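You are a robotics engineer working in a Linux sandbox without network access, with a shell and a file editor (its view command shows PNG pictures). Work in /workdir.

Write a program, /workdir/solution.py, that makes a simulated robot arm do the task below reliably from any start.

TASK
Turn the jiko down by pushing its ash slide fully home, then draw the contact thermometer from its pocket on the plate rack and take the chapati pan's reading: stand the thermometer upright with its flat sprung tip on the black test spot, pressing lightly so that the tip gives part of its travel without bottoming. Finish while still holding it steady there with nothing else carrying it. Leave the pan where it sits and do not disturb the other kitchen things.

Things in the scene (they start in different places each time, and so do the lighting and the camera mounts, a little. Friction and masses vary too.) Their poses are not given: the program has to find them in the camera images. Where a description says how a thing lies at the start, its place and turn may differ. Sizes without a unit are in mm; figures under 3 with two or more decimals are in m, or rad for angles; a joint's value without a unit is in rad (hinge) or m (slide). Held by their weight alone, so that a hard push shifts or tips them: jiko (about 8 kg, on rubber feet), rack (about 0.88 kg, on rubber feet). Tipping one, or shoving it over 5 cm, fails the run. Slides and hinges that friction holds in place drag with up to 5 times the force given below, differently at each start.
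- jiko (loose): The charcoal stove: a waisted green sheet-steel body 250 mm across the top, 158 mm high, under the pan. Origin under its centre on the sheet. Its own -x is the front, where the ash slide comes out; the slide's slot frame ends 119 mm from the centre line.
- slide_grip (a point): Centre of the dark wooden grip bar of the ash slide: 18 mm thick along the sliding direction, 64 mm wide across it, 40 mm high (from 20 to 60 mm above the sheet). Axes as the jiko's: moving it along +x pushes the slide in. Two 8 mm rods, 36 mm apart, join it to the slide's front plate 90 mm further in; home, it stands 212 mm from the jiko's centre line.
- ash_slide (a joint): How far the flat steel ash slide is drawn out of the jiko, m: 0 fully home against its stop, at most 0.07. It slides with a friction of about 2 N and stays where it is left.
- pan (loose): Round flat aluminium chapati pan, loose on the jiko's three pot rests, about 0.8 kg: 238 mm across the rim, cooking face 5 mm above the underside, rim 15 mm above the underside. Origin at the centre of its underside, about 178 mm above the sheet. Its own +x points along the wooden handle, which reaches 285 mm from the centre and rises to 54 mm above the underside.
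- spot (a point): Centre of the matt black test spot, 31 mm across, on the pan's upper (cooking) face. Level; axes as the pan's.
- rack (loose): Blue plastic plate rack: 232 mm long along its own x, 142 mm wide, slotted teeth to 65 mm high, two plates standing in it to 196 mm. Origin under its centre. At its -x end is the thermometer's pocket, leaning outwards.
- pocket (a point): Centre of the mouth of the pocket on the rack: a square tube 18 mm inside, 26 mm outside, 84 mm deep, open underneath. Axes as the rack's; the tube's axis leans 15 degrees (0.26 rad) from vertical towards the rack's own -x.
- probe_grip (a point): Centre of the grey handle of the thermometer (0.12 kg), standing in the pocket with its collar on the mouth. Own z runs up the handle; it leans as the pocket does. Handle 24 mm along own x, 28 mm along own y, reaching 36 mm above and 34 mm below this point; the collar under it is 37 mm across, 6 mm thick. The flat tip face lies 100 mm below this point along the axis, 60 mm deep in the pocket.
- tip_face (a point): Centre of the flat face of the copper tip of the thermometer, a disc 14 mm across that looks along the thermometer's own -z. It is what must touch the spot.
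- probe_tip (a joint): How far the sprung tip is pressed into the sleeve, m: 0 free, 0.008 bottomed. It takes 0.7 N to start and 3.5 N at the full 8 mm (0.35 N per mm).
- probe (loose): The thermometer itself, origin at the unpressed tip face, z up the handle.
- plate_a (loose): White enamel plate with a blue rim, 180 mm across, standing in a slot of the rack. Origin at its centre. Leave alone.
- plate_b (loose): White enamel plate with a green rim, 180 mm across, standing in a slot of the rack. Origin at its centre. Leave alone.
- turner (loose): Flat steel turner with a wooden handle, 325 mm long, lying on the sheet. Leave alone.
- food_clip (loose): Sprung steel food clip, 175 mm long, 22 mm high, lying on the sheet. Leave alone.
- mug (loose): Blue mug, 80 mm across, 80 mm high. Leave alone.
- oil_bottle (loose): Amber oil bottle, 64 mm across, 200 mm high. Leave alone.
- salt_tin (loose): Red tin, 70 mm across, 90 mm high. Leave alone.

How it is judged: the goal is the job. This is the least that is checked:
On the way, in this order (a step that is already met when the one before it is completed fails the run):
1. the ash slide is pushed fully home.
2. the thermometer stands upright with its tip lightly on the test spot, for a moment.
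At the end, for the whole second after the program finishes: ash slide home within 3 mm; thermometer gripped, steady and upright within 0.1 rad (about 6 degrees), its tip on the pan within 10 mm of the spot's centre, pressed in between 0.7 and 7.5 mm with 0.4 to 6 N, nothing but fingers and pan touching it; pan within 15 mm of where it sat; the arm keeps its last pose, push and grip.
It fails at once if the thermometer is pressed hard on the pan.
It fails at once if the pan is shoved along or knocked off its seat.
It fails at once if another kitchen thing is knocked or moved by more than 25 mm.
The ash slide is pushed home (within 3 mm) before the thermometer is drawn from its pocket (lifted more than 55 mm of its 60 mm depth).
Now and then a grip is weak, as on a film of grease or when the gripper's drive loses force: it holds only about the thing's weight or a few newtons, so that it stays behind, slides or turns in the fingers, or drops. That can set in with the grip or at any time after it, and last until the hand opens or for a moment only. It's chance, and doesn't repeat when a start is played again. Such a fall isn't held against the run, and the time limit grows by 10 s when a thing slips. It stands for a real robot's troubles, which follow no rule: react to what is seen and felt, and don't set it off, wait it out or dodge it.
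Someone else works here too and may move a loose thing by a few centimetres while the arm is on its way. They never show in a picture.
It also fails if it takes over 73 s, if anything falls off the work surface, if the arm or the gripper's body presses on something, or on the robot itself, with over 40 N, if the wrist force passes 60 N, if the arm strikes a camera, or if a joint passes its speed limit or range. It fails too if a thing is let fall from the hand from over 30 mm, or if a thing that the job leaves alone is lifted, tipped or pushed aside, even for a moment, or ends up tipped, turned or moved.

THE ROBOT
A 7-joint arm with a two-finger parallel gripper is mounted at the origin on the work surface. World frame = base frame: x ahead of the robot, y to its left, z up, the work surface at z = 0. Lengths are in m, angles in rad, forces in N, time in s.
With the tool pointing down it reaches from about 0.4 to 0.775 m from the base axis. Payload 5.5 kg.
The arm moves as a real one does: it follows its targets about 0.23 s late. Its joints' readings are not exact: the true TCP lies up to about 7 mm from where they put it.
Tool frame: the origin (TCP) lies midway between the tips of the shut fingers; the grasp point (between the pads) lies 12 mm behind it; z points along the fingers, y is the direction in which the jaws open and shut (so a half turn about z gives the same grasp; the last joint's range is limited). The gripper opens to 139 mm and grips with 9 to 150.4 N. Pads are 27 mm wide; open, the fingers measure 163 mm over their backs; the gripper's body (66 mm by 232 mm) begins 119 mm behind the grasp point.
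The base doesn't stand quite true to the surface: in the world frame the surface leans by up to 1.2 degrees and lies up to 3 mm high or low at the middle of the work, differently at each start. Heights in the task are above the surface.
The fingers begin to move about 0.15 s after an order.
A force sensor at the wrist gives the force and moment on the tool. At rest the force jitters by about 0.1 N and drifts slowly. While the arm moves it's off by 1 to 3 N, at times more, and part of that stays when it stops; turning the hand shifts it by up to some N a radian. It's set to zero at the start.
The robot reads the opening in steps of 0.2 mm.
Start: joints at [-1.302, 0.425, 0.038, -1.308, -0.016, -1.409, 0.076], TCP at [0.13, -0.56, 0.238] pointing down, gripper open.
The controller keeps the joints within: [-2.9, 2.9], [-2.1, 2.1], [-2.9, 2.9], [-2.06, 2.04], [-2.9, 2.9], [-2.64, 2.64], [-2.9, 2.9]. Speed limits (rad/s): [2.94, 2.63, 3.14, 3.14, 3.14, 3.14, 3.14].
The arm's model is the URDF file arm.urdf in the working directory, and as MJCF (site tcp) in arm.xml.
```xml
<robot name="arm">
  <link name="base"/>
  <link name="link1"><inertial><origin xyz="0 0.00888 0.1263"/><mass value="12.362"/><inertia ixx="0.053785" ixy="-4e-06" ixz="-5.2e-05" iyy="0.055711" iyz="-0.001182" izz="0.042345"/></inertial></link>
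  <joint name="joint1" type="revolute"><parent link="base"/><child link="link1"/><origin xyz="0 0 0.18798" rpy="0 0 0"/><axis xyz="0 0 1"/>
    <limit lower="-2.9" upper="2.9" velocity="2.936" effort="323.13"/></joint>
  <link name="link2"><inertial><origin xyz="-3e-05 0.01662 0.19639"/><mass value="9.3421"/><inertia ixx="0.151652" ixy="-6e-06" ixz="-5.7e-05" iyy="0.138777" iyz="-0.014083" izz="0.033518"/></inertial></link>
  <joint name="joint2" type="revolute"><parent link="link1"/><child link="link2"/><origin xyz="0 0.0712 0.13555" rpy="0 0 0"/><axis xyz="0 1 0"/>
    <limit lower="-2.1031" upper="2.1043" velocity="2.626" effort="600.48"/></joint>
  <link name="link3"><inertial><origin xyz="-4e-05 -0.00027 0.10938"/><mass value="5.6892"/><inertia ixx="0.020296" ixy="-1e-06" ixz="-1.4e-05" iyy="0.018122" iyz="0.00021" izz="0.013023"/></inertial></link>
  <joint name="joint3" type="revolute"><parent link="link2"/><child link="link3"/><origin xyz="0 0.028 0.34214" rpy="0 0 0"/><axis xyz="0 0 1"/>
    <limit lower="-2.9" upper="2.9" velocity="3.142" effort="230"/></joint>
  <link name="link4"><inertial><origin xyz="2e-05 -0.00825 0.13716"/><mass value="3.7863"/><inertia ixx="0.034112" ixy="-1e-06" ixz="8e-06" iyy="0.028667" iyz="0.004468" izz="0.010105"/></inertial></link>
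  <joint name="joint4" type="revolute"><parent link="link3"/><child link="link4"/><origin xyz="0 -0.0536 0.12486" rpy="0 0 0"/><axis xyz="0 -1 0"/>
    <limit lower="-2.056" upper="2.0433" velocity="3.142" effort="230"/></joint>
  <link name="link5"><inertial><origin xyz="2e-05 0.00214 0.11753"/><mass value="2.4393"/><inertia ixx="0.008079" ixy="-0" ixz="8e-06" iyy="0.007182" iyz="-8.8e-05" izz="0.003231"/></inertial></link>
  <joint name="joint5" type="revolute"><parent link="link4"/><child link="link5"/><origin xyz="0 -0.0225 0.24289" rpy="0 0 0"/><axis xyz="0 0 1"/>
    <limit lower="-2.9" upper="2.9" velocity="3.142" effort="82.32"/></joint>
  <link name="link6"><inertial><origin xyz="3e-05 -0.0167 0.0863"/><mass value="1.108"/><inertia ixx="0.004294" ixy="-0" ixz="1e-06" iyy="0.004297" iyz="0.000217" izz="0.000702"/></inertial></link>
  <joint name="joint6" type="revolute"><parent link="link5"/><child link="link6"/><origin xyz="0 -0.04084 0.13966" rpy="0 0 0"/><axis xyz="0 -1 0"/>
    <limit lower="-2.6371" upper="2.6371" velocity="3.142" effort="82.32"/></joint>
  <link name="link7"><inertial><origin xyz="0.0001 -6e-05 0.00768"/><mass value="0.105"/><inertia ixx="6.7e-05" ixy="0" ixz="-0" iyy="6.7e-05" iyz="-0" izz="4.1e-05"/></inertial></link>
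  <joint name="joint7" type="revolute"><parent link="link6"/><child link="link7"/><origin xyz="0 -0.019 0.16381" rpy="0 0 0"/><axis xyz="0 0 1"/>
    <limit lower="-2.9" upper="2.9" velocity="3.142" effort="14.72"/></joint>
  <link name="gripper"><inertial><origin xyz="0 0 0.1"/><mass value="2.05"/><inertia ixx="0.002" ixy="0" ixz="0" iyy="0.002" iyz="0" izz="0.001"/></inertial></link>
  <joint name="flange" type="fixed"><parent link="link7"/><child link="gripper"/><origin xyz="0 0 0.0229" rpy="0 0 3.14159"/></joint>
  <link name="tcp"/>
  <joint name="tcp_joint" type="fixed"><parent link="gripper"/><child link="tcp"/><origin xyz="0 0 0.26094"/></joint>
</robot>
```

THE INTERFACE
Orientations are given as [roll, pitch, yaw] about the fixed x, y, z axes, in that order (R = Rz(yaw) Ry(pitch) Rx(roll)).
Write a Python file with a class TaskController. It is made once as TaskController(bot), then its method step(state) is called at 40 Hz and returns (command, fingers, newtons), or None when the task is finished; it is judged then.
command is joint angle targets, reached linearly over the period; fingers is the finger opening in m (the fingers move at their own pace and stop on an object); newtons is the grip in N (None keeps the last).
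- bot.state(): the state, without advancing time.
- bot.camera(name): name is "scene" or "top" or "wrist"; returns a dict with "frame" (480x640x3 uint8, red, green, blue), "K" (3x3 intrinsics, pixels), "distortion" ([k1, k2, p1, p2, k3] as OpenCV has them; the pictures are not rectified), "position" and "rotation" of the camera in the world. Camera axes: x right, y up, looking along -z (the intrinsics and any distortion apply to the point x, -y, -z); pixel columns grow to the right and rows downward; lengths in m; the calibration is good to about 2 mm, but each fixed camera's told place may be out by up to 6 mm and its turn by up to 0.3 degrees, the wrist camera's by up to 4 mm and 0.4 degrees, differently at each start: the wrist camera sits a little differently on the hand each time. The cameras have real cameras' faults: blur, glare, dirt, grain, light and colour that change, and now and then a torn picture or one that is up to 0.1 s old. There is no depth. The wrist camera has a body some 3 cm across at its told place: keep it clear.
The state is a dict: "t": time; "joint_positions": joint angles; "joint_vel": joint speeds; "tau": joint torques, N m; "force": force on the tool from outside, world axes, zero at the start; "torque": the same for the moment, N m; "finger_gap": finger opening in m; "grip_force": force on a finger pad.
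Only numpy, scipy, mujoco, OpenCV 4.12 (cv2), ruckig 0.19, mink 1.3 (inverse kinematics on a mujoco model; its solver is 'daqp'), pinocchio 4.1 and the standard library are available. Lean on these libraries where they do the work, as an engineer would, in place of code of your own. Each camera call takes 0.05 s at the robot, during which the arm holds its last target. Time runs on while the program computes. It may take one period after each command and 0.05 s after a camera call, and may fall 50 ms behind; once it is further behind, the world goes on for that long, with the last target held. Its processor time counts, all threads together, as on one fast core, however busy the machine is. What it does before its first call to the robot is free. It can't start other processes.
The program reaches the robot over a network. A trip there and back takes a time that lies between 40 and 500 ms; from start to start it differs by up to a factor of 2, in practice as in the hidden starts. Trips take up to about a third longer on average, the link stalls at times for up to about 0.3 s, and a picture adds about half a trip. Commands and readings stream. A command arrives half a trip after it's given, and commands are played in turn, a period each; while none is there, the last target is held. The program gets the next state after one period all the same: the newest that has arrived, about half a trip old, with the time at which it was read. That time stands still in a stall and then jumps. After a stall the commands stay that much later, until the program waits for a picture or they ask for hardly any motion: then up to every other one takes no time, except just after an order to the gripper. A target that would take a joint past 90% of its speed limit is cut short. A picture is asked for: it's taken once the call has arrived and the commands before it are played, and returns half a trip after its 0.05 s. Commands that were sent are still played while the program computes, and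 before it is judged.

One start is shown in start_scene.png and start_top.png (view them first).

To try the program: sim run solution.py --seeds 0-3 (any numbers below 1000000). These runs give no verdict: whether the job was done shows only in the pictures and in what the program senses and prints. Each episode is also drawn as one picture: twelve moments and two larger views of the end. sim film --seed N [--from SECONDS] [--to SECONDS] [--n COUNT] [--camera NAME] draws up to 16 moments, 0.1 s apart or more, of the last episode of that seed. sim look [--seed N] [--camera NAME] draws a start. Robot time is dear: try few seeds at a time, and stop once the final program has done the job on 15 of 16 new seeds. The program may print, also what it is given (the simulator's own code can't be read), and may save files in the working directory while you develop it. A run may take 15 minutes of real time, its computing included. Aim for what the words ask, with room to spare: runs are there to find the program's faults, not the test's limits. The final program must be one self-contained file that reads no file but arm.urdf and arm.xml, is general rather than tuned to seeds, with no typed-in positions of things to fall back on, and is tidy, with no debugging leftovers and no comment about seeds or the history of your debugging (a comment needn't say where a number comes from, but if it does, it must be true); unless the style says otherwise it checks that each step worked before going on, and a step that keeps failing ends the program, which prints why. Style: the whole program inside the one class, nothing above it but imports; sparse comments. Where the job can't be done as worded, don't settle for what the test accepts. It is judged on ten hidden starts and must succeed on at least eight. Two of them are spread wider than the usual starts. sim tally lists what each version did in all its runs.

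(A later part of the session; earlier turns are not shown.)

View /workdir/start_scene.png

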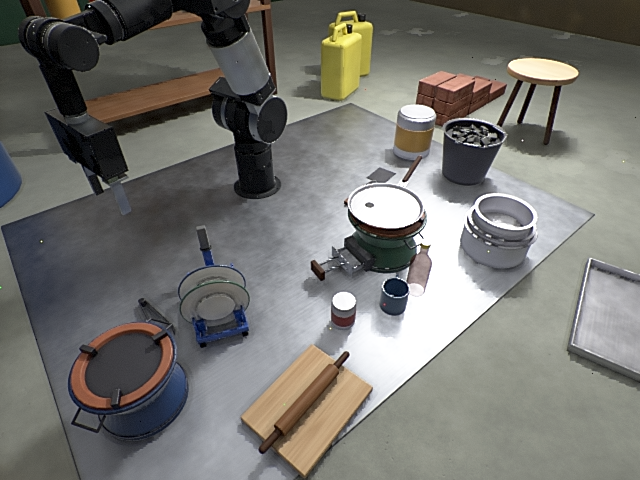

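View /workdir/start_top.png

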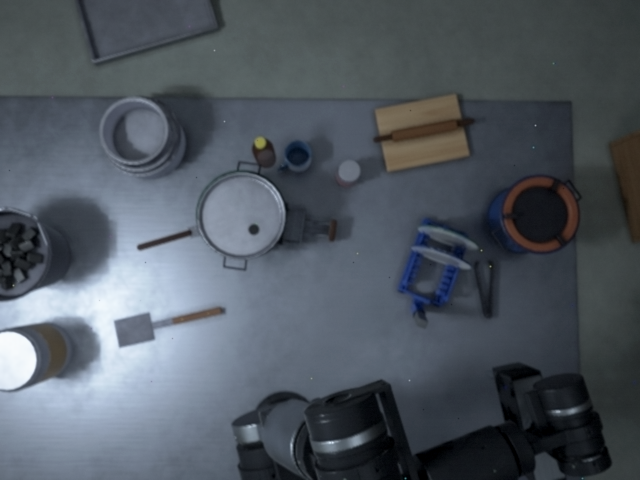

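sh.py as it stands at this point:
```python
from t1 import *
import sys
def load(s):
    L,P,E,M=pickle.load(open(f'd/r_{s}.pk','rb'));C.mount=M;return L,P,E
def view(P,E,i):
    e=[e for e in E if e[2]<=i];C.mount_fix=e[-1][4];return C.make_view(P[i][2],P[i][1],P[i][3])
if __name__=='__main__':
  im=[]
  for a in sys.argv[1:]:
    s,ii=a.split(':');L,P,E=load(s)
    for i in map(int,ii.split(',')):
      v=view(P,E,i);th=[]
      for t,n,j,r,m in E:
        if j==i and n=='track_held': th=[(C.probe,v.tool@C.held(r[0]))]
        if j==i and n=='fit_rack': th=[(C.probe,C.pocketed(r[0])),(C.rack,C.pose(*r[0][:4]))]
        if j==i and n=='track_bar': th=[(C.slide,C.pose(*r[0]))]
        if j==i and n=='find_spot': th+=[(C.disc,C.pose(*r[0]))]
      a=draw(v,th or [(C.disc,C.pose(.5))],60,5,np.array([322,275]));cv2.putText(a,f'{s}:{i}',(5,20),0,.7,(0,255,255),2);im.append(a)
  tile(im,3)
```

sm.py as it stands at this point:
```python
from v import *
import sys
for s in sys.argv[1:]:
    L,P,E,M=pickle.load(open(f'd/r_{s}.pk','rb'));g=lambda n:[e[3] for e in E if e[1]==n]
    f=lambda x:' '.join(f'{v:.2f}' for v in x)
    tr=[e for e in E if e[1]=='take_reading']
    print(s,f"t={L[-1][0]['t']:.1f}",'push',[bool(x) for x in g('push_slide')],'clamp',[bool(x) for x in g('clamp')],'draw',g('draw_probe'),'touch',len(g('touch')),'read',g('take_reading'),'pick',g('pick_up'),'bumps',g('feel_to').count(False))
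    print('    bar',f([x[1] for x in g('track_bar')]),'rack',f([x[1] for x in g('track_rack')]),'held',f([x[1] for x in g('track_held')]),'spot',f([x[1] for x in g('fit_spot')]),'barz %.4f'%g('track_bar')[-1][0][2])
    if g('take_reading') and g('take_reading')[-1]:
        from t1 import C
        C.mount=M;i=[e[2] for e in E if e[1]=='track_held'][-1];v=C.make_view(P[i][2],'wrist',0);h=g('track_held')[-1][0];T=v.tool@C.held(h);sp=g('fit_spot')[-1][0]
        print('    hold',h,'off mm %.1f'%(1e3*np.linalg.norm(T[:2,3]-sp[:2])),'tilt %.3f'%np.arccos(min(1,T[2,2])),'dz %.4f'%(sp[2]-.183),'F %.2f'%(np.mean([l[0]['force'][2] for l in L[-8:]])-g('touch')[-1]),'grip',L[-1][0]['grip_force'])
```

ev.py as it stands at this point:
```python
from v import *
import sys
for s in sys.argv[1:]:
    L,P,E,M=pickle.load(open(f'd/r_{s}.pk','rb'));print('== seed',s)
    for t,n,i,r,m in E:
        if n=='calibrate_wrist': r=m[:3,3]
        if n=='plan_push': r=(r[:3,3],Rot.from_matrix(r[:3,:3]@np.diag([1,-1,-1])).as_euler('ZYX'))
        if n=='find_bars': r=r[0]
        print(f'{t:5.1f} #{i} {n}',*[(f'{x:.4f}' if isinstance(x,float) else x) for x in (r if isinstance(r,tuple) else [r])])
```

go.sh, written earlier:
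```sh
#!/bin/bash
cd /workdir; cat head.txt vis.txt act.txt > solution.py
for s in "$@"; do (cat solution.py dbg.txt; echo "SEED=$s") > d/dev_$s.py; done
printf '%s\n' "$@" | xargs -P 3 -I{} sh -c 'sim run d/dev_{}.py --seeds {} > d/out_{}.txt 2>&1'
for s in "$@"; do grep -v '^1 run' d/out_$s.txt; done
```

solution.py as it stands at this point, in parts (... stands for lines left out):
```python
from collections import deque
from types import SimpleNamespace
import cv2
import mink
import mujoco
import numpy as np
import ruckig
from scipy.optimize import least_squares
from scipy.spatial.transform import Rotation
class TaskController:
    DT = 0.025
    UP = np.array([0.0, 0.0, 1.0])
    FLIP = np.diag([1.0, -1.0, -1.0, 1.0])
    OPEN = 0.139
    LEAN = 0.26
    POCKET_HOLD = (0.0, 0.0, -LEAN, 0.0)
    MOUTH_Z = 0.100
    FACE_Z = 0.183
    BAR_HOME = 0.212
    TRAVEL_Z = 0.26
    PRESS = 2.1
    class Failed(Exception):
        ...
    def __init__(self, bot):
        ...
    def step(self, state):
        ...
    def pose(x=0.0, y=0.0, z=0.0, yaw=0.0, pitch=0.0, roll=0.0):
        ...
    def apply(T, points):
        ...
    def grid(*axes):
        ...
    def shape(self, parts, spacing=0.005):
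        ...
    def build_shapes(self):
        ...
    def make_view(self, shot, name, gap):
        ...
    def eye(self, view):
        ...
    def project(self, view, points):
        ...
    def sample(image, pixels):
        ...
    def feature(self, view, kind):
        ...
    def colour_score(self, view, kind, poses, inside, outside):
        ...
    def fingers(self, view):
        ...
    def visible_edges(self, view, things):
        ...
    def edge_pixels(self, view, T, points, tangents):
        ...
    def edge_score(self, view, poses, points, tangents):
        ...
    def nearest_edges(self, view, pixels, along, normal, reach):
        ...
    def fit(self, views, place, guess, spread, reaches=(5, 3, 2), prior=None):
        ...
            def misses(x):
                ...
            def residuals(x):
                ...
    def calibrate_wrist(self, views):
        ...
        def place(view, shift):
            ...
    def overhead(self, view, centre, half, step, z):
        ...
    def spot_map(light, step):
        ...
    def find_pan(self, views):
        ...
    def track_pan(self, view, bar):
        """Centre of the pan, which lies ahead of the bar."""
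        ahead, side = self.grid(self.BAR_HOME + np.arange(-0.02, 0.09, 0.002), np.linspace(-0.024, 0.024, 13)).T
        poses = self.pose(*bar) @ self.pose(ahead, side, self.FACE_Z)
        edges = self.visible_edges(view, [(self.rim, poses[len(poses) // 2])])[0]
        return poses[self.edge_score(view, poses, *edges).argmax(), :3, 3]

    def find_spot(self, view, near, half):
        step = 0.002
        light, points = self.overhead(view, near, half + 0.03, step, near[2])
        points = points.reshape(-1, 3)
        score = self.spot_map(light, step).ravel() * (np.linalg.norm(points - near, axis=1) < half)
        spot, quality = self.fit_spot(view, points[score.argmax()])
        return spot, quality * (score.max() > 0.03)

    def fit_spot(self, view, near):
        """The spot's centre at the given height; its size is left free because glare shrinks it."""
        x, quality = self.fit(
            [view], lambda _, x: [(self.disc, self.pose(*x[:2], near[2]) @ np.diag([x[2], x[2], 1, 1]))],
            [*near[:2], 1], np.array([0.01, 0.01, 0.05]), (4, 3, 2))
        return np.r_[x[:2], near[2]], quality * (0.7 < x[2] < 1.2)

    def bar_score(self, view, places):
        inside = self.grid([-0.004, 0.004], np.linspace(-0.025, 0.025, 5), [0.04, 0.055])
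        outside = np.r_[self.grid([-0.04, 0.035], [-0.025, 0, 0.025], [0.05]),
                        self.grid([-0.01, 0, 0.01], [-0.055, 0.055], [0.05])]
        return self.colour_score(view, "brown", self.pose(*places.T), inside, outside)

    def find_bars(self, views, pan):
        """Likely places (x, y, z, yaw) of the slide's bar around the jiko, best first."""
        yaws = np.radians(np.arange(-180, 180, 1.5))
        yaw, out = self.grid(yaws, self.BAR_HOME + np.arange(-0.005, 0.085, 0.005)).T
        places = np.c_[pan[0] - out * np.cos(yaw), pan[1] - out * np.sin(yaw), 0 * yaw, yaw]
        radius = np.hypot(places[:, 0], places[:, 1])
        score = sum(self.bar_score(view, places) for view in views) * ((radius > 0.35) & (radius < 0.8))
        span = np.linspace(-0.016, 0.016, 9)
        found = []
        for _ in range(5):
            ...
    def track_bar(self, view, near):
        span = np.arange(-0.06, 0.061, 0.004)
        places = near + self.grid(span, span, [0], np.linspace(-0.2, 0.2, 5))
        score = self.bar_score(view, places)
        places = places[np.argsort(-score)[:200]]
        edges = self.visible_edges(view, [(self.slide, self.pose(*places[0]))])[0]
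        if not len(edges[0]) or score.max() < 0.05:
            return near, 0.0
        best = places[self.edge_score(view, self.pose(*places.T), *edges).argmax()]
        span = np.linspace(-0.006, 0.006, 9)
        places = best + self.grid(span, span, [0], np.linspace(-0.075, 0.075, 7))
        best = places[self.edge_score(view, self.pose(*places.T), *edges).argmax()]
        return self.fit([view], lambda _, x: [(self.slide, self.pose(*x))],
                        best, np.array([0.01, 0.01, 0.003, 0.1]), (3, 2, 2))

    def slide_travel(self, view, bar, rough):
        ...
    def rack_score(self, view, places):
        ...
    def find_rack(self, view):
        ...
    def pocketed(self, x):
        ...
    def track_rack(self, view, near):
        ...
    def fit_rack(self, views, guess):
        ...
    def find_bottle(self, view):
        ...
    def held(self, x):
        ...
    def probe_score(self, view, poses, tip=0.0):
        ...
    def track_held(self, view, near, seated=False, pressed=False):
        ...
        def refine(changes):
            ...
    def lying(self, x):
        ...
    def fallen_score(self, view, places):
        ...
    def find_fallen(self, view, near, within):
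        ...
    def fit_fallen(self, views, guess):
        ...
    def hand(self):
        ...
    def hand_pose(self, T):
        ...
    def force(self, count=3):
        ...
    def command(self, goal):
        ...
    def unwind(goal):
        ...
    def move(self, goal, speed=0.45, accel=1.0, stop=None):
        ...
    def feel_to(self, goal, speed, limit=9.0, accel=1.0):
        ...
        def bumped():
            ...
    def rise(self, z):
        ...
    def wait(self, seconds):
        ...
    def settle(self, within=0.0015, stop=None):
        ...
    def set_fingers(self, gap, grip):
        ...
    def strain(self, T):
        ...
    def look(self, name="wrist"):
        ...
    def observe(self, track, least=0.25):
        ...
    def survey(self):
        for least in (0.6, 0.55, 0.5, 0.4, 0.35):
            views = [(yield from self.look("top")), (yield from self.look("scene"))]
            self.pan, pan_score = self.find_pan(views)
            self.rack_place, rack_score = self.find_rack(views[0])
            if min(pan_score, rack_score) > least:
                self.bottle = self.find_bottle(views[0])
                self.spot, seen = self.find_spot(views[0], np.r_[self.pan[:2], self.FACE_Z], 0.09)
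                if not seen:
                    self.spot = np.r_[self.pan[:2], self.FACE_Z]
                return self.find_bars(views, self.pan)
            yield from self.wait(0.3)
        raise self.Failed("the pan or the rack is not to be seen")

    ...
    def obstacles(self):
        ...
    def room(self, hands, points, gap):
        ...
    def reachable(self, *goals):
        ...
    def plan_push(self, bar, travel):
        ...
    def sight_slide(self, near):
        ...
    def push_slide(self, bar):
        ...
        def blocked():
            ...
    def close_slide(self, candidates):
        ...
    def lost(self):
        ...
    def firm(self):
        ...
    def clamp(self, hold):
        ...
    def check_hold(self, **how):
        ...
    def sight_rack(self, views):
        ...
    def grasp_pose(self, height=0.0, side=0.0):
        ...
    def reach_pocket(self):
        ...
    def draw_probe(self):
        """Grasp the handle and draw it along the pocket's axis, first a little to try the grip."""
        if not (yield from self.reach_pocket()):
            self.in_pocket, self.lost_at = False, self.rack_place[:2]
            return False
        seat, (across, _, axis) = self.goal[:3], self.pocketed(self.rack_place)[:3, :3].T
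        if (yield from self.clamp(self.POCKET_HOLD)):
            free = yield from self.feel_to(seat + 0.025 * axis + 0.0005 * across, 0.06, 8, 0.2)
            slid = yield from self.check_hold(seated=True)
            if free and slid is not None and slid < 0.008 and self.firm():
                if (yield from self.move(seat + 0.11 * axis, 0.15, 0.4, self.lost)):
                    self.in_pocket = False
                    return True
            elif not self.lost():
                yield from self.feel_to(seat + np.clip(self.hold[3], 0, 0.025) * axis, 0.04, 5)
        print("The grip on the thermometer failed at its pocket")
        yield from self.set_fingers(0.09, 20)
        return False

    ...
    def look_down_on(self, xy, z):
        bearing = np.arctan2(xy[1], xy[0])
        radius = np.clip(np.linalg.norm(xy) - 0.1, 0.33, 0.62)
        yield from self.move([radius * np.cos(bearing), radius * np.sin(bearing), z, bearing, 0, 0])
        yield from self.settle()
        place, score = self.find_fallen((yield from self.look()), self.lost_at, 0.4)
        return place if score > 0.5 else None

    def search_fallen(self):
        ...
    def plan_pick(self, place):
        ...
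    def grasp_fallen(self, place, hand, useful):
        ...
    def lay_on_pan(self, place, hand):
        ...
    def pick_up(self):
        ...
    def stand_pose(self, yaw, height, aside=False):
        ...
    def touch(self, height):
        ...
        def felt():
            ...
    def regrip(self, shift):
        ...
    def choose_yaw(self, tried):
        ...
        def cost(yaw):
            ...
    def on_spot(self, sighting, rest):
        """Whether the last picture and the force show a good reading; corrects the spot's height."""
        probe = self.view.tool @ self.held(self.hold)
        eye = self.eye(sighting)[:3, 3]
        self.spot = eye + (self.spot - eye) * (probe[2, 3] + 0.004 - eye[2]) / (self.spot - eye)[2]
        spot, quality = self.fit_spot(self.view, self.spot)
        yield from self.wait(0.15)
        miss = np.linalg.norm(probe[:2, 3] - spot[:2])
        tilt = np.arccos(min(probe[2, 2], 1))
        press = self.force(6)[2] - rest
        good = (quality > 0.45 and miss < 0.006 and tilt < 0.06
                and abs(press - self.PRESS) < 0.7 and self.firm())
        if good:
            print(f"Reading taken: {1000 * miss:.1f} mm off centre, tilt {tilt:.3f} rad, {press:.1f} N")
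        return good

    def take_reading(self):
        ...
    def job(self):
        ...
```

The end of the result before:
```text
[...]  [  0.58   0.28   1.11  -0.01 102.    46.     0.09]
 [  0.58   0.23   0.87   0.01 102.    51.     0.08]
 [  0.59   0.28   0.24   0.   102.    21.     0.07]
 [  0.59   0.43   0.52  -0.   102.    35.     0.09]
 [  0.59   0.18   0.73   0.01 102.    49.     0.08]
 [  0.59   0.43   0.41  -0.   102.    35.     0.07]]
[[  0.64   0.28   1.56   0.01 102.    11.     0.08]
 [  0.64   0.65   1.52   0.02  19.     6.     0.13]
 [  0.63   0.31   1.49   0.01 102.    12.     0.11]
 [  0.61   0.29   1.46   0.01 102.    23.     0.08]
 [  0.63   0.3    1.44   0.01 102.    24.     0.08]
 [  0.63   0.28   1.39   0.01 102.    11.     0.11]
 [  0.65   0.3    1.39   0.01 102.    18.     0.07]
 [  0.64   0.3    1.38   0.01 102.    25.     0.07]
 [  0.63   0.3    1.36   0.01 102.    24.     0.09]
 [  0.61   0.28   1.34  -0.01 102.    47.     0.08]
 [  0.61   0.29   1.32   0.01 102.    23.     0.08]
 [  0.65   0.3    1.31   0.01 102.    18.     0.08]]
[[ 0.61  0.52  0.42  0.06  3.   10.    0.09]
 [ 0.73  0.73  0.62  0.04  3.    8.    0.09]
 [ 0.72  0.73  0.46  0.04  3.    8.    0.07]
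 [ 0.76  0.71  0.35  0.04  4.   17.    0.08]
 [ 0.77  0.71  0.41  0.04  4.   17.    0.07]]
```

```bash
cd /workdir && cat > t11.py <<'E'
from sh import *
import glob
rng=np.random.default_rng(1);R=[];B=[];S=[];FF=[]
for f in sorted(glob.glob('d/r_*.pk')):
  s=int(f[4:-3]);L,P,E=load(s);rk=[e[3][0] for e in E if e[1]=='fit_rack'][-1]
  for t,n,i,r,m in E:
    if P[i][1]!='wrist': continue
    if n=='find_fallen' and r[0] is not None: FF.append((s,i,round(float(r[1]),2),np.round(r[0][:3],2).tolist()))
    if n=='find_fallen' and s!=102:
        v=view(P,E,i);px=C.project(v,np.r_[rk[:2],.1]);q=C.track_rack(v,rk)[1]
        if q>0: R.append((s,i,round(q,2)))
    if n=='track_bar':
        v=view(P,E,i)
        for k in range(3):
            x,q=C.track_bar(v,r[0]*[1,1,0,1]+rng.uniform(-1,1,4)*[.035,.035,0,.12]);B.append((q,1e3*np.linalg.norm(x[:2]-r[0][:2]),x[3]-r[0][3],s,i))
    if n=='find_spot' and r[1]>.55:
        v=view(P,E,i);h=[e[3][0] for e in E if e[1]=='track_held' and e[2]==i];v.blockers=[(C.probe,v.tool@C.held(h[-1]))]
        x,q=C.find_spot(v,r[0]+rng.uniform(-1,1,3)*[.04,.04,0],.1);S.append((q,1e3*np.linalg.norm(x[:2]-r[0][:2]),s,i))
print(R);print(FF)
for a in (B,S):
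    a=np.array(a);print(len(a));print(np.round(a[np.argsort(a[:,0])[:8]],2));print(np.round(a[np.argsort(-a[:,1])[:8]],2))
E
python3 t11.py
```

```text
[(10, 10, 0.29), (10, 12, 0.41), (22, 11, 0.4), (22, 12, 0.44), (22, 13, 0.5), (5, 11, 0.39), (5, 12, 0.49)]
[(10, 10, 0.67, [0.59, 0.18, 0.2]), (10, 11, 0.58, [0.47, 0.23, 0.2]), (10, 12, 0.73, [0.58, 0.18, 0.2]), (10, 13, 0.58, [0.59, 0.18, 0.2]), (10, 14, 0.74, [0.6, 0.21, 0.2]), (10, 15, 0.72, [0.6, 0.21, 0.2]), (10, 16, 0.67, [0.61, 0.21, 0.2]), (102, 26, 0.52, [0.86, -0.08, 0.01]), (102, 27, 0.0, [0.59, 0.13, 0.2]), (102, 28, 0.54, [0.87, -0.06, 0.01]), (102, 29, 0.0, [0.57, -0.06, 0.2]), (102, 30, 0.53, [0.72, 0.05, 0.2]), (102, 31, 0.54, [0.64, 0.13, 0.2]), (102, 32, 0.52, [0.85, -0.1, 0.01]), (102, 33, 0.5, [0.77, -0.4, 0.01]), (22, 11, 0.75, [0.49, 0.02, 0.01]), (22, 12, 0.75, [0.49, 0.01, 0.01]), (22, 13, 0.74, [0.6, 0.12, 0.19]), (22, 14, 0.71, [0.6, 0.12, 0.19]), (22, 15, 0.7, [0.61, 0.12, 0.19]), (5, 11, 0.8, [0.61, 0.07, 0.2]), (5, 12, 0.75, [0.61, 0.07, 0.2]), (5, 13, 0.76, [0.61, 0.07, 0.2])]
306
[[ 0.36  2.62  0.05  6.    5.  ]
 [ 0.39  0.51 -0.03 16.    5.  ]
 [ 0.4   0.2  -0.02 16.    5.  ]
 [ 0.4   3.53 -0.   22.    6.  ]
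 [ 0.4   2.33  0.03  6.    5.  ]
 [ 0.41  2.21 -0.03  2.    5.  ]
 [ 0.41  0.2  -0.    7.    5.  ]
 [ 0.41  2.07  0.   21.    6.  ]]
[[ 0.44 11.42  0.01  4.    9.  ]
 [ 0.47 11.33 -0.    4.   12.  ]
 [ 0.62  9.71 -0.03  4.   13.  ]
 [ 0.67  8.87 -0.01  4.   13.  ]
 [ 0.54  8.82 -0.    4.   12.  ]
 [ 0.67  8.81 -0.01  4.   13.  ]
 [ 0.53  8.67  0.    4.   12.  ]
 [ 0.52  7.32  0.04 11.    6.  ]]
33
[[ 0.97  0.08  6.   10.  ]
 [ 0.97  0.04 18.   10.  ]
 [ 0.98  0.01 28.   11.  ]
 [ 0.98  0.02  9.   11.  ]
 [ 0.98  0.05  2.   12.  ]
 [ 0.98  0.02  2.   10.  ]
 [ 0.98  0.77 11.   11.  ]
 [ 0.99  0.06  7.   10.  ]]
[[ 0.99  1.2   0.   11.  ]
 [ 0.99  0.9   4.   19.  ]
 [ 0.98  0.77 11.   11.  ]
 [ 0.99  0.41 12.   10.  ]
 [ 0.97  0.08  6.   10.  ]
 [ 0.99  0.07 14.   12.  ]
 [ 0.99  0.07  5.   14.  ]
 [ 0.99  0.06  8.   11.  ]]
```

```bash
cd /workdir && python3 - <<'E'
from sh import *
rng=np.random.default_rng(1);im=[]
for s,ii in ((4,(9,12,13)),(11,(6,))):
  L,P,E=load(s)
  for t,n,i,r,m in E:
    if n=='track_bar' and i in ii:
        v=view(P,E,i);print(s,i,r)
        X=[C.track_bar(v,r[0]*[1,1,0,1]+rng.uniform(-1,1,4)*[.035,.035,0,.12]) for k in range(6)]
        for x in X: print('   ',x)
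        x=max(X,key=lambda x:np.linalg.norm(x[0][:2]-r[0][:2]))
        im+=[draw(v,[(C.slide,C.pose(*y))],70,3,np.array([322,250])) for y in (r[0],x[0])]
tile(im,4)
E
```

View /workdir/m.png

```text
4 9 (array([ 0.6304, -0.0567, -0.0074,  1.3806]), np.float64(0.54286789894104))
    (array([ 0.6311, -0.0557, -0.0032,  1.3892]), 0.5893071889877319)
    (array([ 0.6324, -0.0479, -0.0006,  1.3778]), 0.5715936422348022)
    (array([ 0.6311, -0.0558, -0.0031,  1.3902]), 0.5868380069732666)
    (array([ 0.631 , -0.0555, -0.0033,  1.3868]), 0.5825114846229553)
    (array([ 0.6312, -0.0557, -0.0031,  1.3902]), 0.5804755687713623)
    (array([ 0.6325, -0.0479, -0.0006,  1.3796]), 0.5547083616256714)
4 12 (array([ 0.6307, -0.0557, -0.0081,  1.3785]), np.float64(0.5879185795783997))
    (array([ 0.6334, -0.0442, -0.0016,  1.3824]), 0.47795942425727844)
    (array([ 0.6327, -0.0474,  0.0003,  1.3801]), 0.5358958840370178)
    (array([ 0.6335, -0.0445, -0.0013,  1.3871]), 0.4656355082988739)
    (array([ 0.633 , -0.0441, -0.0015,  1.3711]), 0.5098060965538025)
    (array([ 0.6327, -0.0474,  0.0002,  1.3801]), 0.5417807698249817)
    (array([ 0.6325, -0.047 ,  0.0009,  1.3709]), 0.5266825556755066)
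4 13 (array([ 0.6381, -0.0564, -0.0023,  1.3774]), np.float64(0.4930412471294403))
    (array([ 0.6305, -0.0511,  0.0023,  1.3705]), 0.5180454254150391)
    (array([ 0.6286, -0.0553, -0.0011,  1.354 ]), 0.6484367847442627)
    (array([ 0.6295, -0.0546, -0.0008,  1.3699]), 0.6688963770866394)
    (array([ 0.6298, -0.055 ,  0.0004,  1.375 ]), 0.6335147619247437)
    (array([ 0.6298, -0.0548,  0.0008,  1.3738]), 0.6331828832626343)
    (array([ 0.6297, -0.0549,  0.0008,  1.3725]), 0.6503294706344604)
11 6 (array([ 0.4457,  0.1001, -0.0005,  1.6277]), np.float64(0.38122034072875977))
    (array([0.447 , 0.1065, 0.0006, 1.6786]), 0.4741915762424469)
    (array([0.4469, 0.1068, 0.0006, 1.6746]), 0.504352867603302)
    (array([ 0.4473,  0.1057, -0.0003,  1.6895]), 0.4919237196445465)
    (array([0.4469, 0.1067, 0.0004, 1.6769]), 0.49259838461875916)
    (array([ 0.4473,  0.1055, -0.0006,  1.6873]), 0.48633429408073425)
    (array([ 0.4473,  0.1059, -0.0004,  1.6891]), 0.5108814239501953)
```

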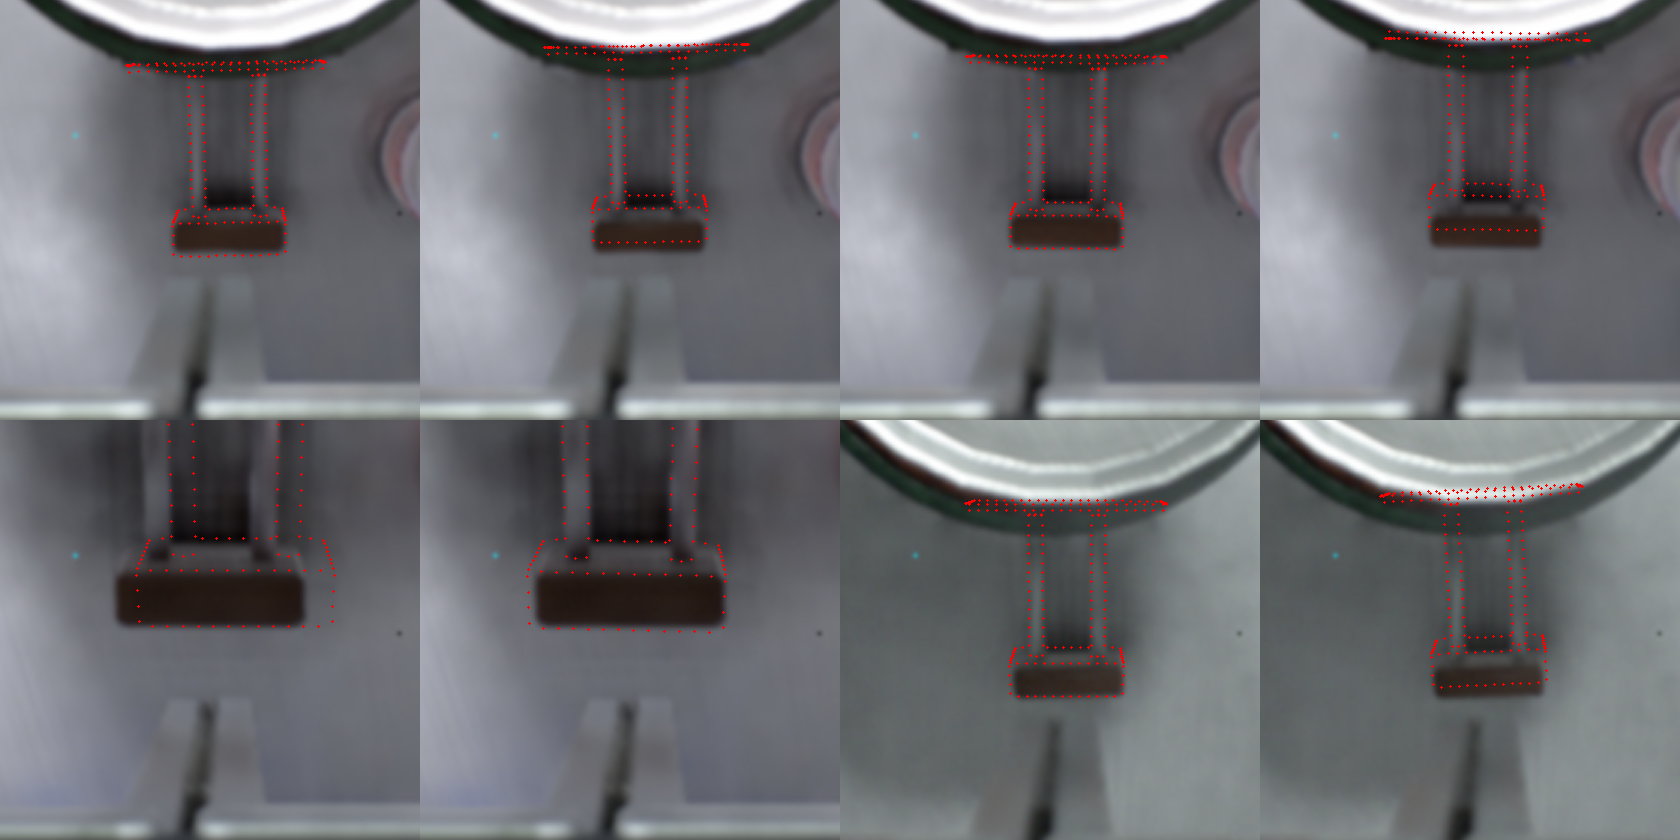

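```bash
cd /workdir && cat > t12.py <<'E'
from sh import *
import glob
rng=np.random.default_rng(1);B=[]
for f in sorted(glob.glob('d/r_*.pk')):
  s=int(f[4:-3]);L,P,E=load(s);T=[e for e in E if e[1]=='track_bar'][:3]
  if len(T)<3 or s==4: continue
  ref=C.track_bar(view(P,E,T[2][2]),T[2][3][0])[0]
  for j,(t,n,i,r,m) in enumerate(T):
        v=view(P,E,i)
        for k in range(4):
            x,q=C.track_bar(v,ref*[1,1,0,1]+rng.uniform(-1,1,4)*[.035,.035,0,.12]);d=1e3*(x-ref)[:2]@C.pose(yaw=ref[3])[:2,:2];B.append((q,*d,x[3]-ref[3],s,j))
a=np.array(B);print(a.mean(0),a.std(0),a[:,0].min());print(np.round(a[np.argsort(-abs(a[:,1:3]).max(1))[:10]],2))
E
python3 t12.py; cp vis.txt vis.bak; python3 - <<'E'
s=open('vis.txt').read()
old=s[s.index("        best = places[self.edge_score(view, self.pose(*places.T), *edges).argmax()]\n        span = np.linspace(-0.006"):s.index("        return self.fit([view], lambda _, x: [(self.slide")]
new='''        top, behind = (self.grid(x, [-0.025, 0, 0.025], [0.06]) for x in ([-0.006, 0, 0.006], [-0.013, -0.018]))

        def likeliest(places):
            poses = self.pose(*places.T)
            return places[np.argmax(self.edge_score(view, poses, *edges)
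                                    + 0.3 * self.colour_score(view, "brown", poses, top, behind))]

        span = np.linspace(-0.006, 0.006, 9)
        best = likeliest(likeliest(places) + self.grid(span, span, [0], np.linspace(-0.075, 0.075, 7)))
'''
open('vis.txt','w').write(s.replace(old,new))
s=open('act.txt').read()
s=s.replace("self.in_pocket, self.lost_at = False, self.rack_place[:2]","self.in_pocket, self.lost_at = self.hold is None, self.rack_place[:2]")
s=s.replace("return place if score > 0.5 else None","return place if score > 0.56 else None")
open('act.txt','w').write(s)
E
python3 t12.py
```

```text
[ 0.5677  1.1061 -0.7037  0.0055 17.3793  1.    ] [ 0.0783  1.7432  1.4846  0.0172 17.949   0.8165] 0.3770393431186676
[[ 0.59  6.4  -0.08  0.01 20.    0.  ]
 [ 0.59  6.39 -0.08  0.01 20.    0.  ]
 [ 0.65  3.35 -6.2   0.02  9.    0.  ]
 [ 0.65  3.35 -6.18  0.02  9.    0.  ]
 [ 0.65  3.43 -6.1   0.02  9.    0.  ]
 [ 0.65  3.44 -6.09  0.02  9.    0.  ]
 [ 0.65  5.42 -2.39  0.02 28.    0.  ]
 [ 0.65  5.41 -2.32  0.02 28.    0.  ]
 [ 0.61  5.38 -1.08  0.   22.    0.  ]
 [ 0.65  5.36 -2.27  0.02 28.    0.  ]]
[ 0.5666  1.2397 -0.7766  0.0049 17.3793  1.    ] [ 0.081   1.8229  1.6016  0.0193 17.949   0.8165] 0.38690078258514404
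[[ 0.65  3.38 -6.15  0.02  9.    0.  ]
 [ 0.65  3.44 -6.12  0.02  9.    0.  ]
 [ 0.65  3.44 -6.09  0.02  9.    0.  ]
 [ 0.65  5.42 -2.39  0.02 28.    0.  ]
 [ 0.65  5.41 -2.32  0.02 28.    0.  ]
 [ 0.64  3.62 -5.41  0.04 13.    0.  ]
 [ 0.61  5.38 -1.08  0.   22.    0.  ]
 [ 0.65  5.36 -2.27  0.02 28.    0.  ]
 [ 0.61  5.35 -1.09  0.   22.    0.  ]
 [ 0.61  5.35 -1.09  0.   22.    0.  ]]
```

```bash
cd /workdir && cp vis.bak vis.txt && ./go.sh 102 104 105; python3 sm.py 102 104 105; awk 'length>115' solution.py
```

```text
seed 102: ran (40.0 s, 0.49 s of it while the program computed)
  peaks (forces smoothed over 0.04 s; joint_speed as a share of its limit): {'wrist_N': 30.52, 'joint_speed': 0.44}
  printed:
    Reading taken: 2.8 mm off centre, tilt 0.005 rad, 2.2 N
seed 102 drawn, picture: /workdir/pics/film_69_102.png
seed 104: ran (48.43 s, 0.68 s of it while the program computed)
  peaks (forces smoothed over 0.04 s; joint_speed as a share of its limit): {'wrist_N': 23.97, 'joint_speed': 0.4}
  printed:
    Reading taken: 1.5 mm off centre, tilt 0.000 rad, 2.2 N
seed 104 drawn, picture: /workdir/pics/film_67_104.png
seed 105: ran (37.41 s, 0.52 s of it while the program computed)
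  peaks (forces smoothed over 0.04 s; joint_speed as a share of its limit): {'wrist_N': 28.06, 'joint_speed': 0.49}
  printed:
    Reading taken: 2.0 mm off centre, tilt 0.003 rad, 2.1 N
seed 105 drawn, picture: /workdir/pics/film_68_105.png
102 t=38.0 push [True] clamp [True] draw [True] touch 1 read [True] pick [] bumps 0
    bar 0.64 0.59 0.39 rack 0.59 0.61 0.63 held 0.35 0.54 0.44 spot 0.99 0.98 0.95 barz -0.0065
    hold [ 0.      0.0004 -0.2466 -0.0035] off mm 2.8 tilt 0.005 dz 0.0014 F 2.18 grip 49.97372031211853
104 t=46.5 push [True] clamp [True] draw [True] touch 2 read [True] pick [] bumps 0
    bar 0.59 0.51 0.55 rack 0.80 0.74 0.75 held 0.60 0.67 0.70 0.63 0.57 spot 0.99 0.99 0.32 0.99 0.99 barz 0.0011
    hold [-0.     -0.0001 -0.256  -0.004 ] off mm 1.5 tilt 0.000 dz 0.0063 F 2.20 grip 49.984572529792786
105 t=35.6 push [True] clamp [True] draw [True] touch 1 read [True] pick [] bumps 0
    bar 0.65 0.51 0.49 rack 0.75 0.72 0.69 held 0.48 0.56 0.37 spot 0.99 0.99 0.99 barz -0.0007
    hold [ 0.0001  0.0001 -0.2695 -0.0011] off mm 2.0 tilt 0.003 dz -0.0006 F 2.12 grip 49.89671068266034
```

```bash
cd /workdir && python3 ev.py 104 | tail -24; python3 - <<'E'
from sh import *
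L,P,E=load(104);im=[]
for t,n,i,r,m in E:
    if n=='fit_spot' and P[i][1]=='wrist':
        v=view(P,E,i);h=[e[3][0] for e in E if e[1]=='track_held' and e[2]==i][-1]
        im.append(draw(v,[(C.disc,C.pose(*r[0])),(C.probe,v.tool@C.held(h))],80,3,np.array([322,240])))
tile(im,4)
E
```

View /workdir/m.png

```text
 29.5 #11 check_hold 0.0012
 29.5 #11 regrip False
 29.5 #11 fit_spot [0.4122 0.3478 0.1841] 0.9942
 29.5 #11 find_spot [0.4122 0.3478 0.1841] 0.9942
 30.6 #11 feel_to True
 36.4 #11 touch -1.1295
 36.7 #12 track_held [ 0.     -0.0003 -0.256  -0.0041] 0.6993
 36.7 #12 check_hold 0.0010
 36.7 #12 regrip False
 36.7 #12 fit_spot [0.4128 0.3497 0.1902] 0.3214
 36.9 #12 on_spot False
 38.8 #13 track_held [ 0.     -0.0002 -0.256  -0.0038] 0.6267
 38.8 #13 check_hold 0.0004
 38.8 #13 regrip False
 38.8 #13 fit_spot [0.4601 0.2774 0.1902] 0.9917
 38.8 #13 find_spot [0.4601 0.2774 0.1902] 0.9917
 40.7 #13 feel_to True
 46.0 #13 touch -1.1039
 46.3 #14 track_held [-0.     -0.0001 -0.256  -0.004 ] 0.5682
 46.3 #14 check_hold 0.0003
 46.3 #14 regrip False
 46.3 #14 fit_spot [0.4588 0.2769 0.1893] 0.9919
 46.5 #14 on_spot True
 46.5 #14 take_reading True
```

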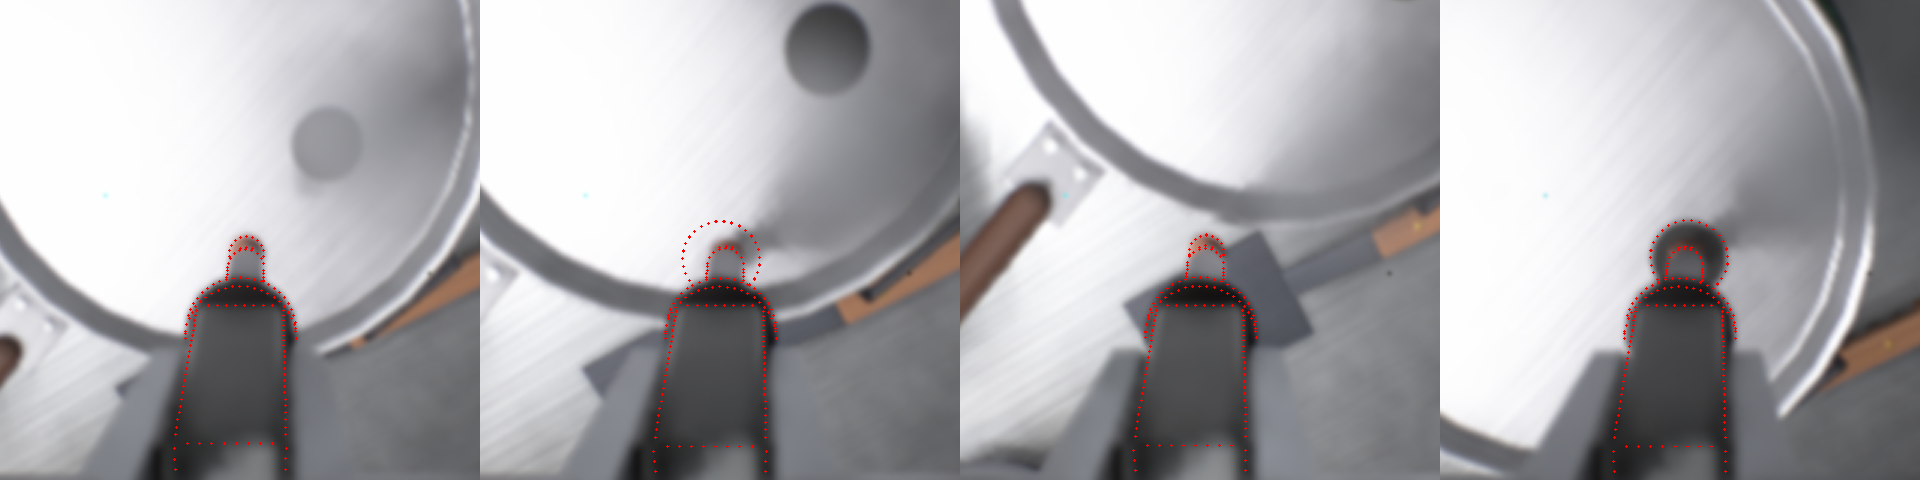

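```bash
cd /workdir && python3 - <<'E'
s=open('vis.txt').read()
a=s.index("    def find_spot");b=s.index("    def bar_score")
new='''    def find_spot(self, view, near, half):
        """The best fit among the darkest spot-sized patches near the given point."""
        step = 0.002
        light, points = self.overhead(view, near, half + 0.03, step, near[2])
        points = points.reshape(-1, 3)
        score = self.spot_map(light, step).ravel() * (np.linalg.norm(points - near, axis=1) < half)
        found = [(near, 0.0)]
        while score.max() > 0.03 and len(found) < 5:
            best = points[score.argmax()]
            score[np.linalg.norm(points - best, axis=1) < 0.02] = 0
            found.append(self.fit_spot(view, best, 0.7))
        return max(found, key=lambda fit: fit[1])

    def fit_spot(self, view, near, showing):
        """The spot's centre at the given height; its size is left free because glare shrinks it."""
        def place(_, x):
            return [(self.disc, self.pose(*x[:2], near[2]) @ np.diag([x[2], x[2], 1, 1]))]

        x, quality = self.fit([view], place, [*near[:2], 1], np.array([0.01, 0.01, 0.05]), (4, 3, 2))
        things = place(view, x)
        rim = self.visible_edges(view, things)[0][0]
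        plausible = (0.7 < x[2] < 1.2 and len(rim) > showing * len(self.disc.points)
                     and self.colour_score(view, "light", things[0][1][None], 1.2 * rim, 0.8 * rim)[0] > 0.05)
        return np.r_[x[:2], near[2]], quality * plausible

'''
open('vis.txt','w').write(s[:a]+new+s[b:])
s=open('act.txt').read()
s=s.replace("self.fit_spot(self.view, self.spot)","self.fit_spot(self.view, self.spot, 0.4)")
s=s.replace("""                self.spot, seen = self.find_spot(views[0], np.r_[self.pan[:2], self.FACE_Z], 0.09)
                if not seen:
                    self.spot = np.r_[self.pan[:2], self.FACE_Z]
""","""                self.spot, _ = self.find_spot(views[0], np.r_[self.pan[:2], self.FACE_Z], 0.09)
""")
open('act.txt','w').write(s)
E
cat > t13.py <<'E'
from sh import *
import glob
rng=np.random.default_rng(1)
for f in sorted(glob.glob('d/r_*.pk')):
  s=int(f[4:-3]);L,P,E=load(s);o=[]
  for k,(t,n,i,r,m) in enumerate(E):
    if n not in('find_spot','fit_spot') or (n=='fit_spot' and k+1<len(E) and E[k+1][1] in('find_spot','fit_spot')): continue
    v=view(P,E,i);h=[e[3][0] for e in E if e[1]=='track_held' and e[2]==i]
    if h: v.blockers=[(C.probe,v.tool@C.held(h[-1]))]
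    x,q=C.find_spot(v,r[0]+rng.uniform(-1,1,3)*[.03,.03,0],.1) if n=='find_spot' else C.fit_spot(v,r[0],.4)
    T=C.pose(*x);rim=C.visible_edges(v,[(C.disc,T)])[0][0]
    o.append(f"{P[i][1][0]}{n[:3]} q{q:.2f} d{1e3*np.linalg.norm(x[:2]-r[0][:2]):.0f} v{len(rim)/len(C.disc.points):.2f} c{C.colour_score(v,'light',T[None],1.2*rim,.8*rim)[0] if len(rim) else 0:.2f}")
  print(s,' | '.join(o))
E
python3 t13.py
```

```text
0 sfin q1.00 d26 v1.00 c0.77 | wfin q0.99 d1 v1.00 c1.01 | wfit q0.92 d2 v0.81 c0.95
1 sfin q0.99 d8 v1.00 c0.27 | wfin q0.99 d0 v1.00 c0.94 | wfit q0.99 d0 v0.77 c0.93
10 sfin q0.99 d10 v1.00 c0.51 | wfin q0.99 d0 v1.00 c0.82
102 sfin q0.99 d15 v1.00 c0.45 | wfin q0.98 d0 v1.00 c0.52 | wfit q0.95 d0 v0.81 c0.44
104 sfin q1.00 d10 v1.00 c0.49 | wfin q0.00 d24 v0.61 c-0.06 | wfit q0.40 d1 v0.73 c0.12 | wfin q0.99 d0 v1.00 c0.91 | wfit q0.99 d0 v0.74 c0.96
105 sfin q1.00 d23 v1.00 c0.87 | wfin q0.99 d0 v1.00 c1.11 | wfit q0.99 d0 v0.74 c1.11
11 sfin q0.99 d17 v1.00 c0.30 | wfin q0.98 d1 v1.00 c0.57 | wfit q0.97 d0 v0.74 c0.55
12 sfin q0.99 d21 v1.00 c0.30 | wfin q0.99 d0 v1.00 c0.88 | wfit q0.99 d0 v0.74 c0.89
13 sfin q0.99 d6 v1.00 c0.36 | wfin q0.99 d0 v1.00 c0.82 | wfit q0.99 d0 v0.77 c0.82
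14 sfin q0.95 d2 v1.00 c0.25 | wfin q0.99 d0 v1.00 c0.91 | wfit q0.99 d0 v0.77 c0.96
15 sfin q0.99 d2 v1.00 c0.29 | wfin q0.99 d0 v1.00 c0.74 | wfit q0.96 d0 v0.77 c0.49
16 sfin q0.99 d9 v1.00 c0.34 | wfin q0.99 d0 v1.00 c1.07 | wfit q0.99 d0 v0.81 c0.96
17 sfin q0.58 d4 v1.00 c0.36 | wfin q0.99 d0 v1.00 c0.81 | wfit q0.99 d0 v0.77 c0.89
18 sfin q0.98 d7 v1.00 c0.23 | wfin q0.97 d0 v1.00 c0.47 | wfit q0.95 d0 v0.84 c0.51
19 sfin q1.00 d13 v1.00 c0.67 | wfin q0.99 d0 v1.00 c1.02 | wfit q0.98 d1 v0.84 c0.91
2 sfin q0.99 d14 v1.00 c0.38 | wfin q0.98 d0 v1.00 c0.57 | wfin q0.98 d0 v1.00 c0.55 | wfit q0.93 d0 v0.84 c0.53
20 sfin q0.99 d13 v1.00 c0.37 | wfin q0.99 d0 v1.00 c0.75 | wfit q0.96 d0 v0.81 c0.79
21 sfin q0.99 d9 v1.00 c0.39 | wfin q0.99 d0 v1.00 c1.03 | wfit q0.99 d0 v0.77 c1.01
22 sfin q0.51 d7 v1.00 c0.11 | wfin q0.99 d0 v1.00 c0.79 | wfit q0.98 d0 v0.87 c0.55 | wfin q0.99 d0 v1.00 c0.76
23 sfin q1.00 d7 v1.00 c0.82 | wfin q0.99 d0 v1.00 c0.94 | wfit q0.99 d0 v0.76 c0.93
24 sfin q1.00 d7 v1.00 c0.78 | wfin q0.99 d0 v1.00 c0.61 | wfit q0.93 d0 v0.77 c0.30
25 sfin q0.98 d10 v1.00 c0.25 | wfin q0.99 d0 v1.00 c0.83 | wfit q0.99 d0 v0.71 c0.85
26 sfin q0.99 d9 v1.00 c0.38 | wfin q0.99 d0 v1.00 c0.86 | wfit q0.99 d0 v0.77 c0.93
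27 sfin q0.73 d76 v1.00 c0.22 | wfin q0.99 d0 v1.00 c0.73 | wfin q0.99 d0 v1.00 c0.70 | wfit q0.98 d0 v0.84 c0.72
28 sfin q0.67 d79 v1.00 c0.11 | wfin q0.98 d0 v1.00 c0.51 | wfit q0.96 d0 v0.81 c0.56
3 sfin q0.99 d8 v1.00 c0.42 | wfin q0.99 d0 v1.00 c0.79 | wfit q0.96 d0 v0.84 c0.80
4 sfin q1.00 d15 v1.00 c0.71 | wfin q0.99 d1 v1.00 c1.12 | wfit q0.98 d0 v0.74 c1.03
5 sfin q0.99 d6 v1.00 c0.42 | wfin q0.99 d0 v1.00 c0.77 | wfin q0.99 d0 v1.00 c0.78 | wfit q0.99 d0 v0.84 c0.76
6 sfin q0.45 d15 v1.00 c0.11 | wfin q0.97 d0 v1.00 c0.60 | wfit q0.96 d1 v0.77 c0.79
7 sfin q1.00 d15 v1.00 c0.71 | wfin q0.99 d0 v1.00 c0.86 | wfit q0.97 d1 v0.84 c0.78
8 sfin q1.00 d15 v1.00 c0.64 | wfin q0.99 d0 v1.00 c0.94 | wfit q0.96 d0 v0.77 c0.91
9 sfin q0.99 d15 v1.00 c0.26 | wfin q0.98 d0 v1.00 c0.52 | wfit q0.97 d0 v0.77 c0.53
```

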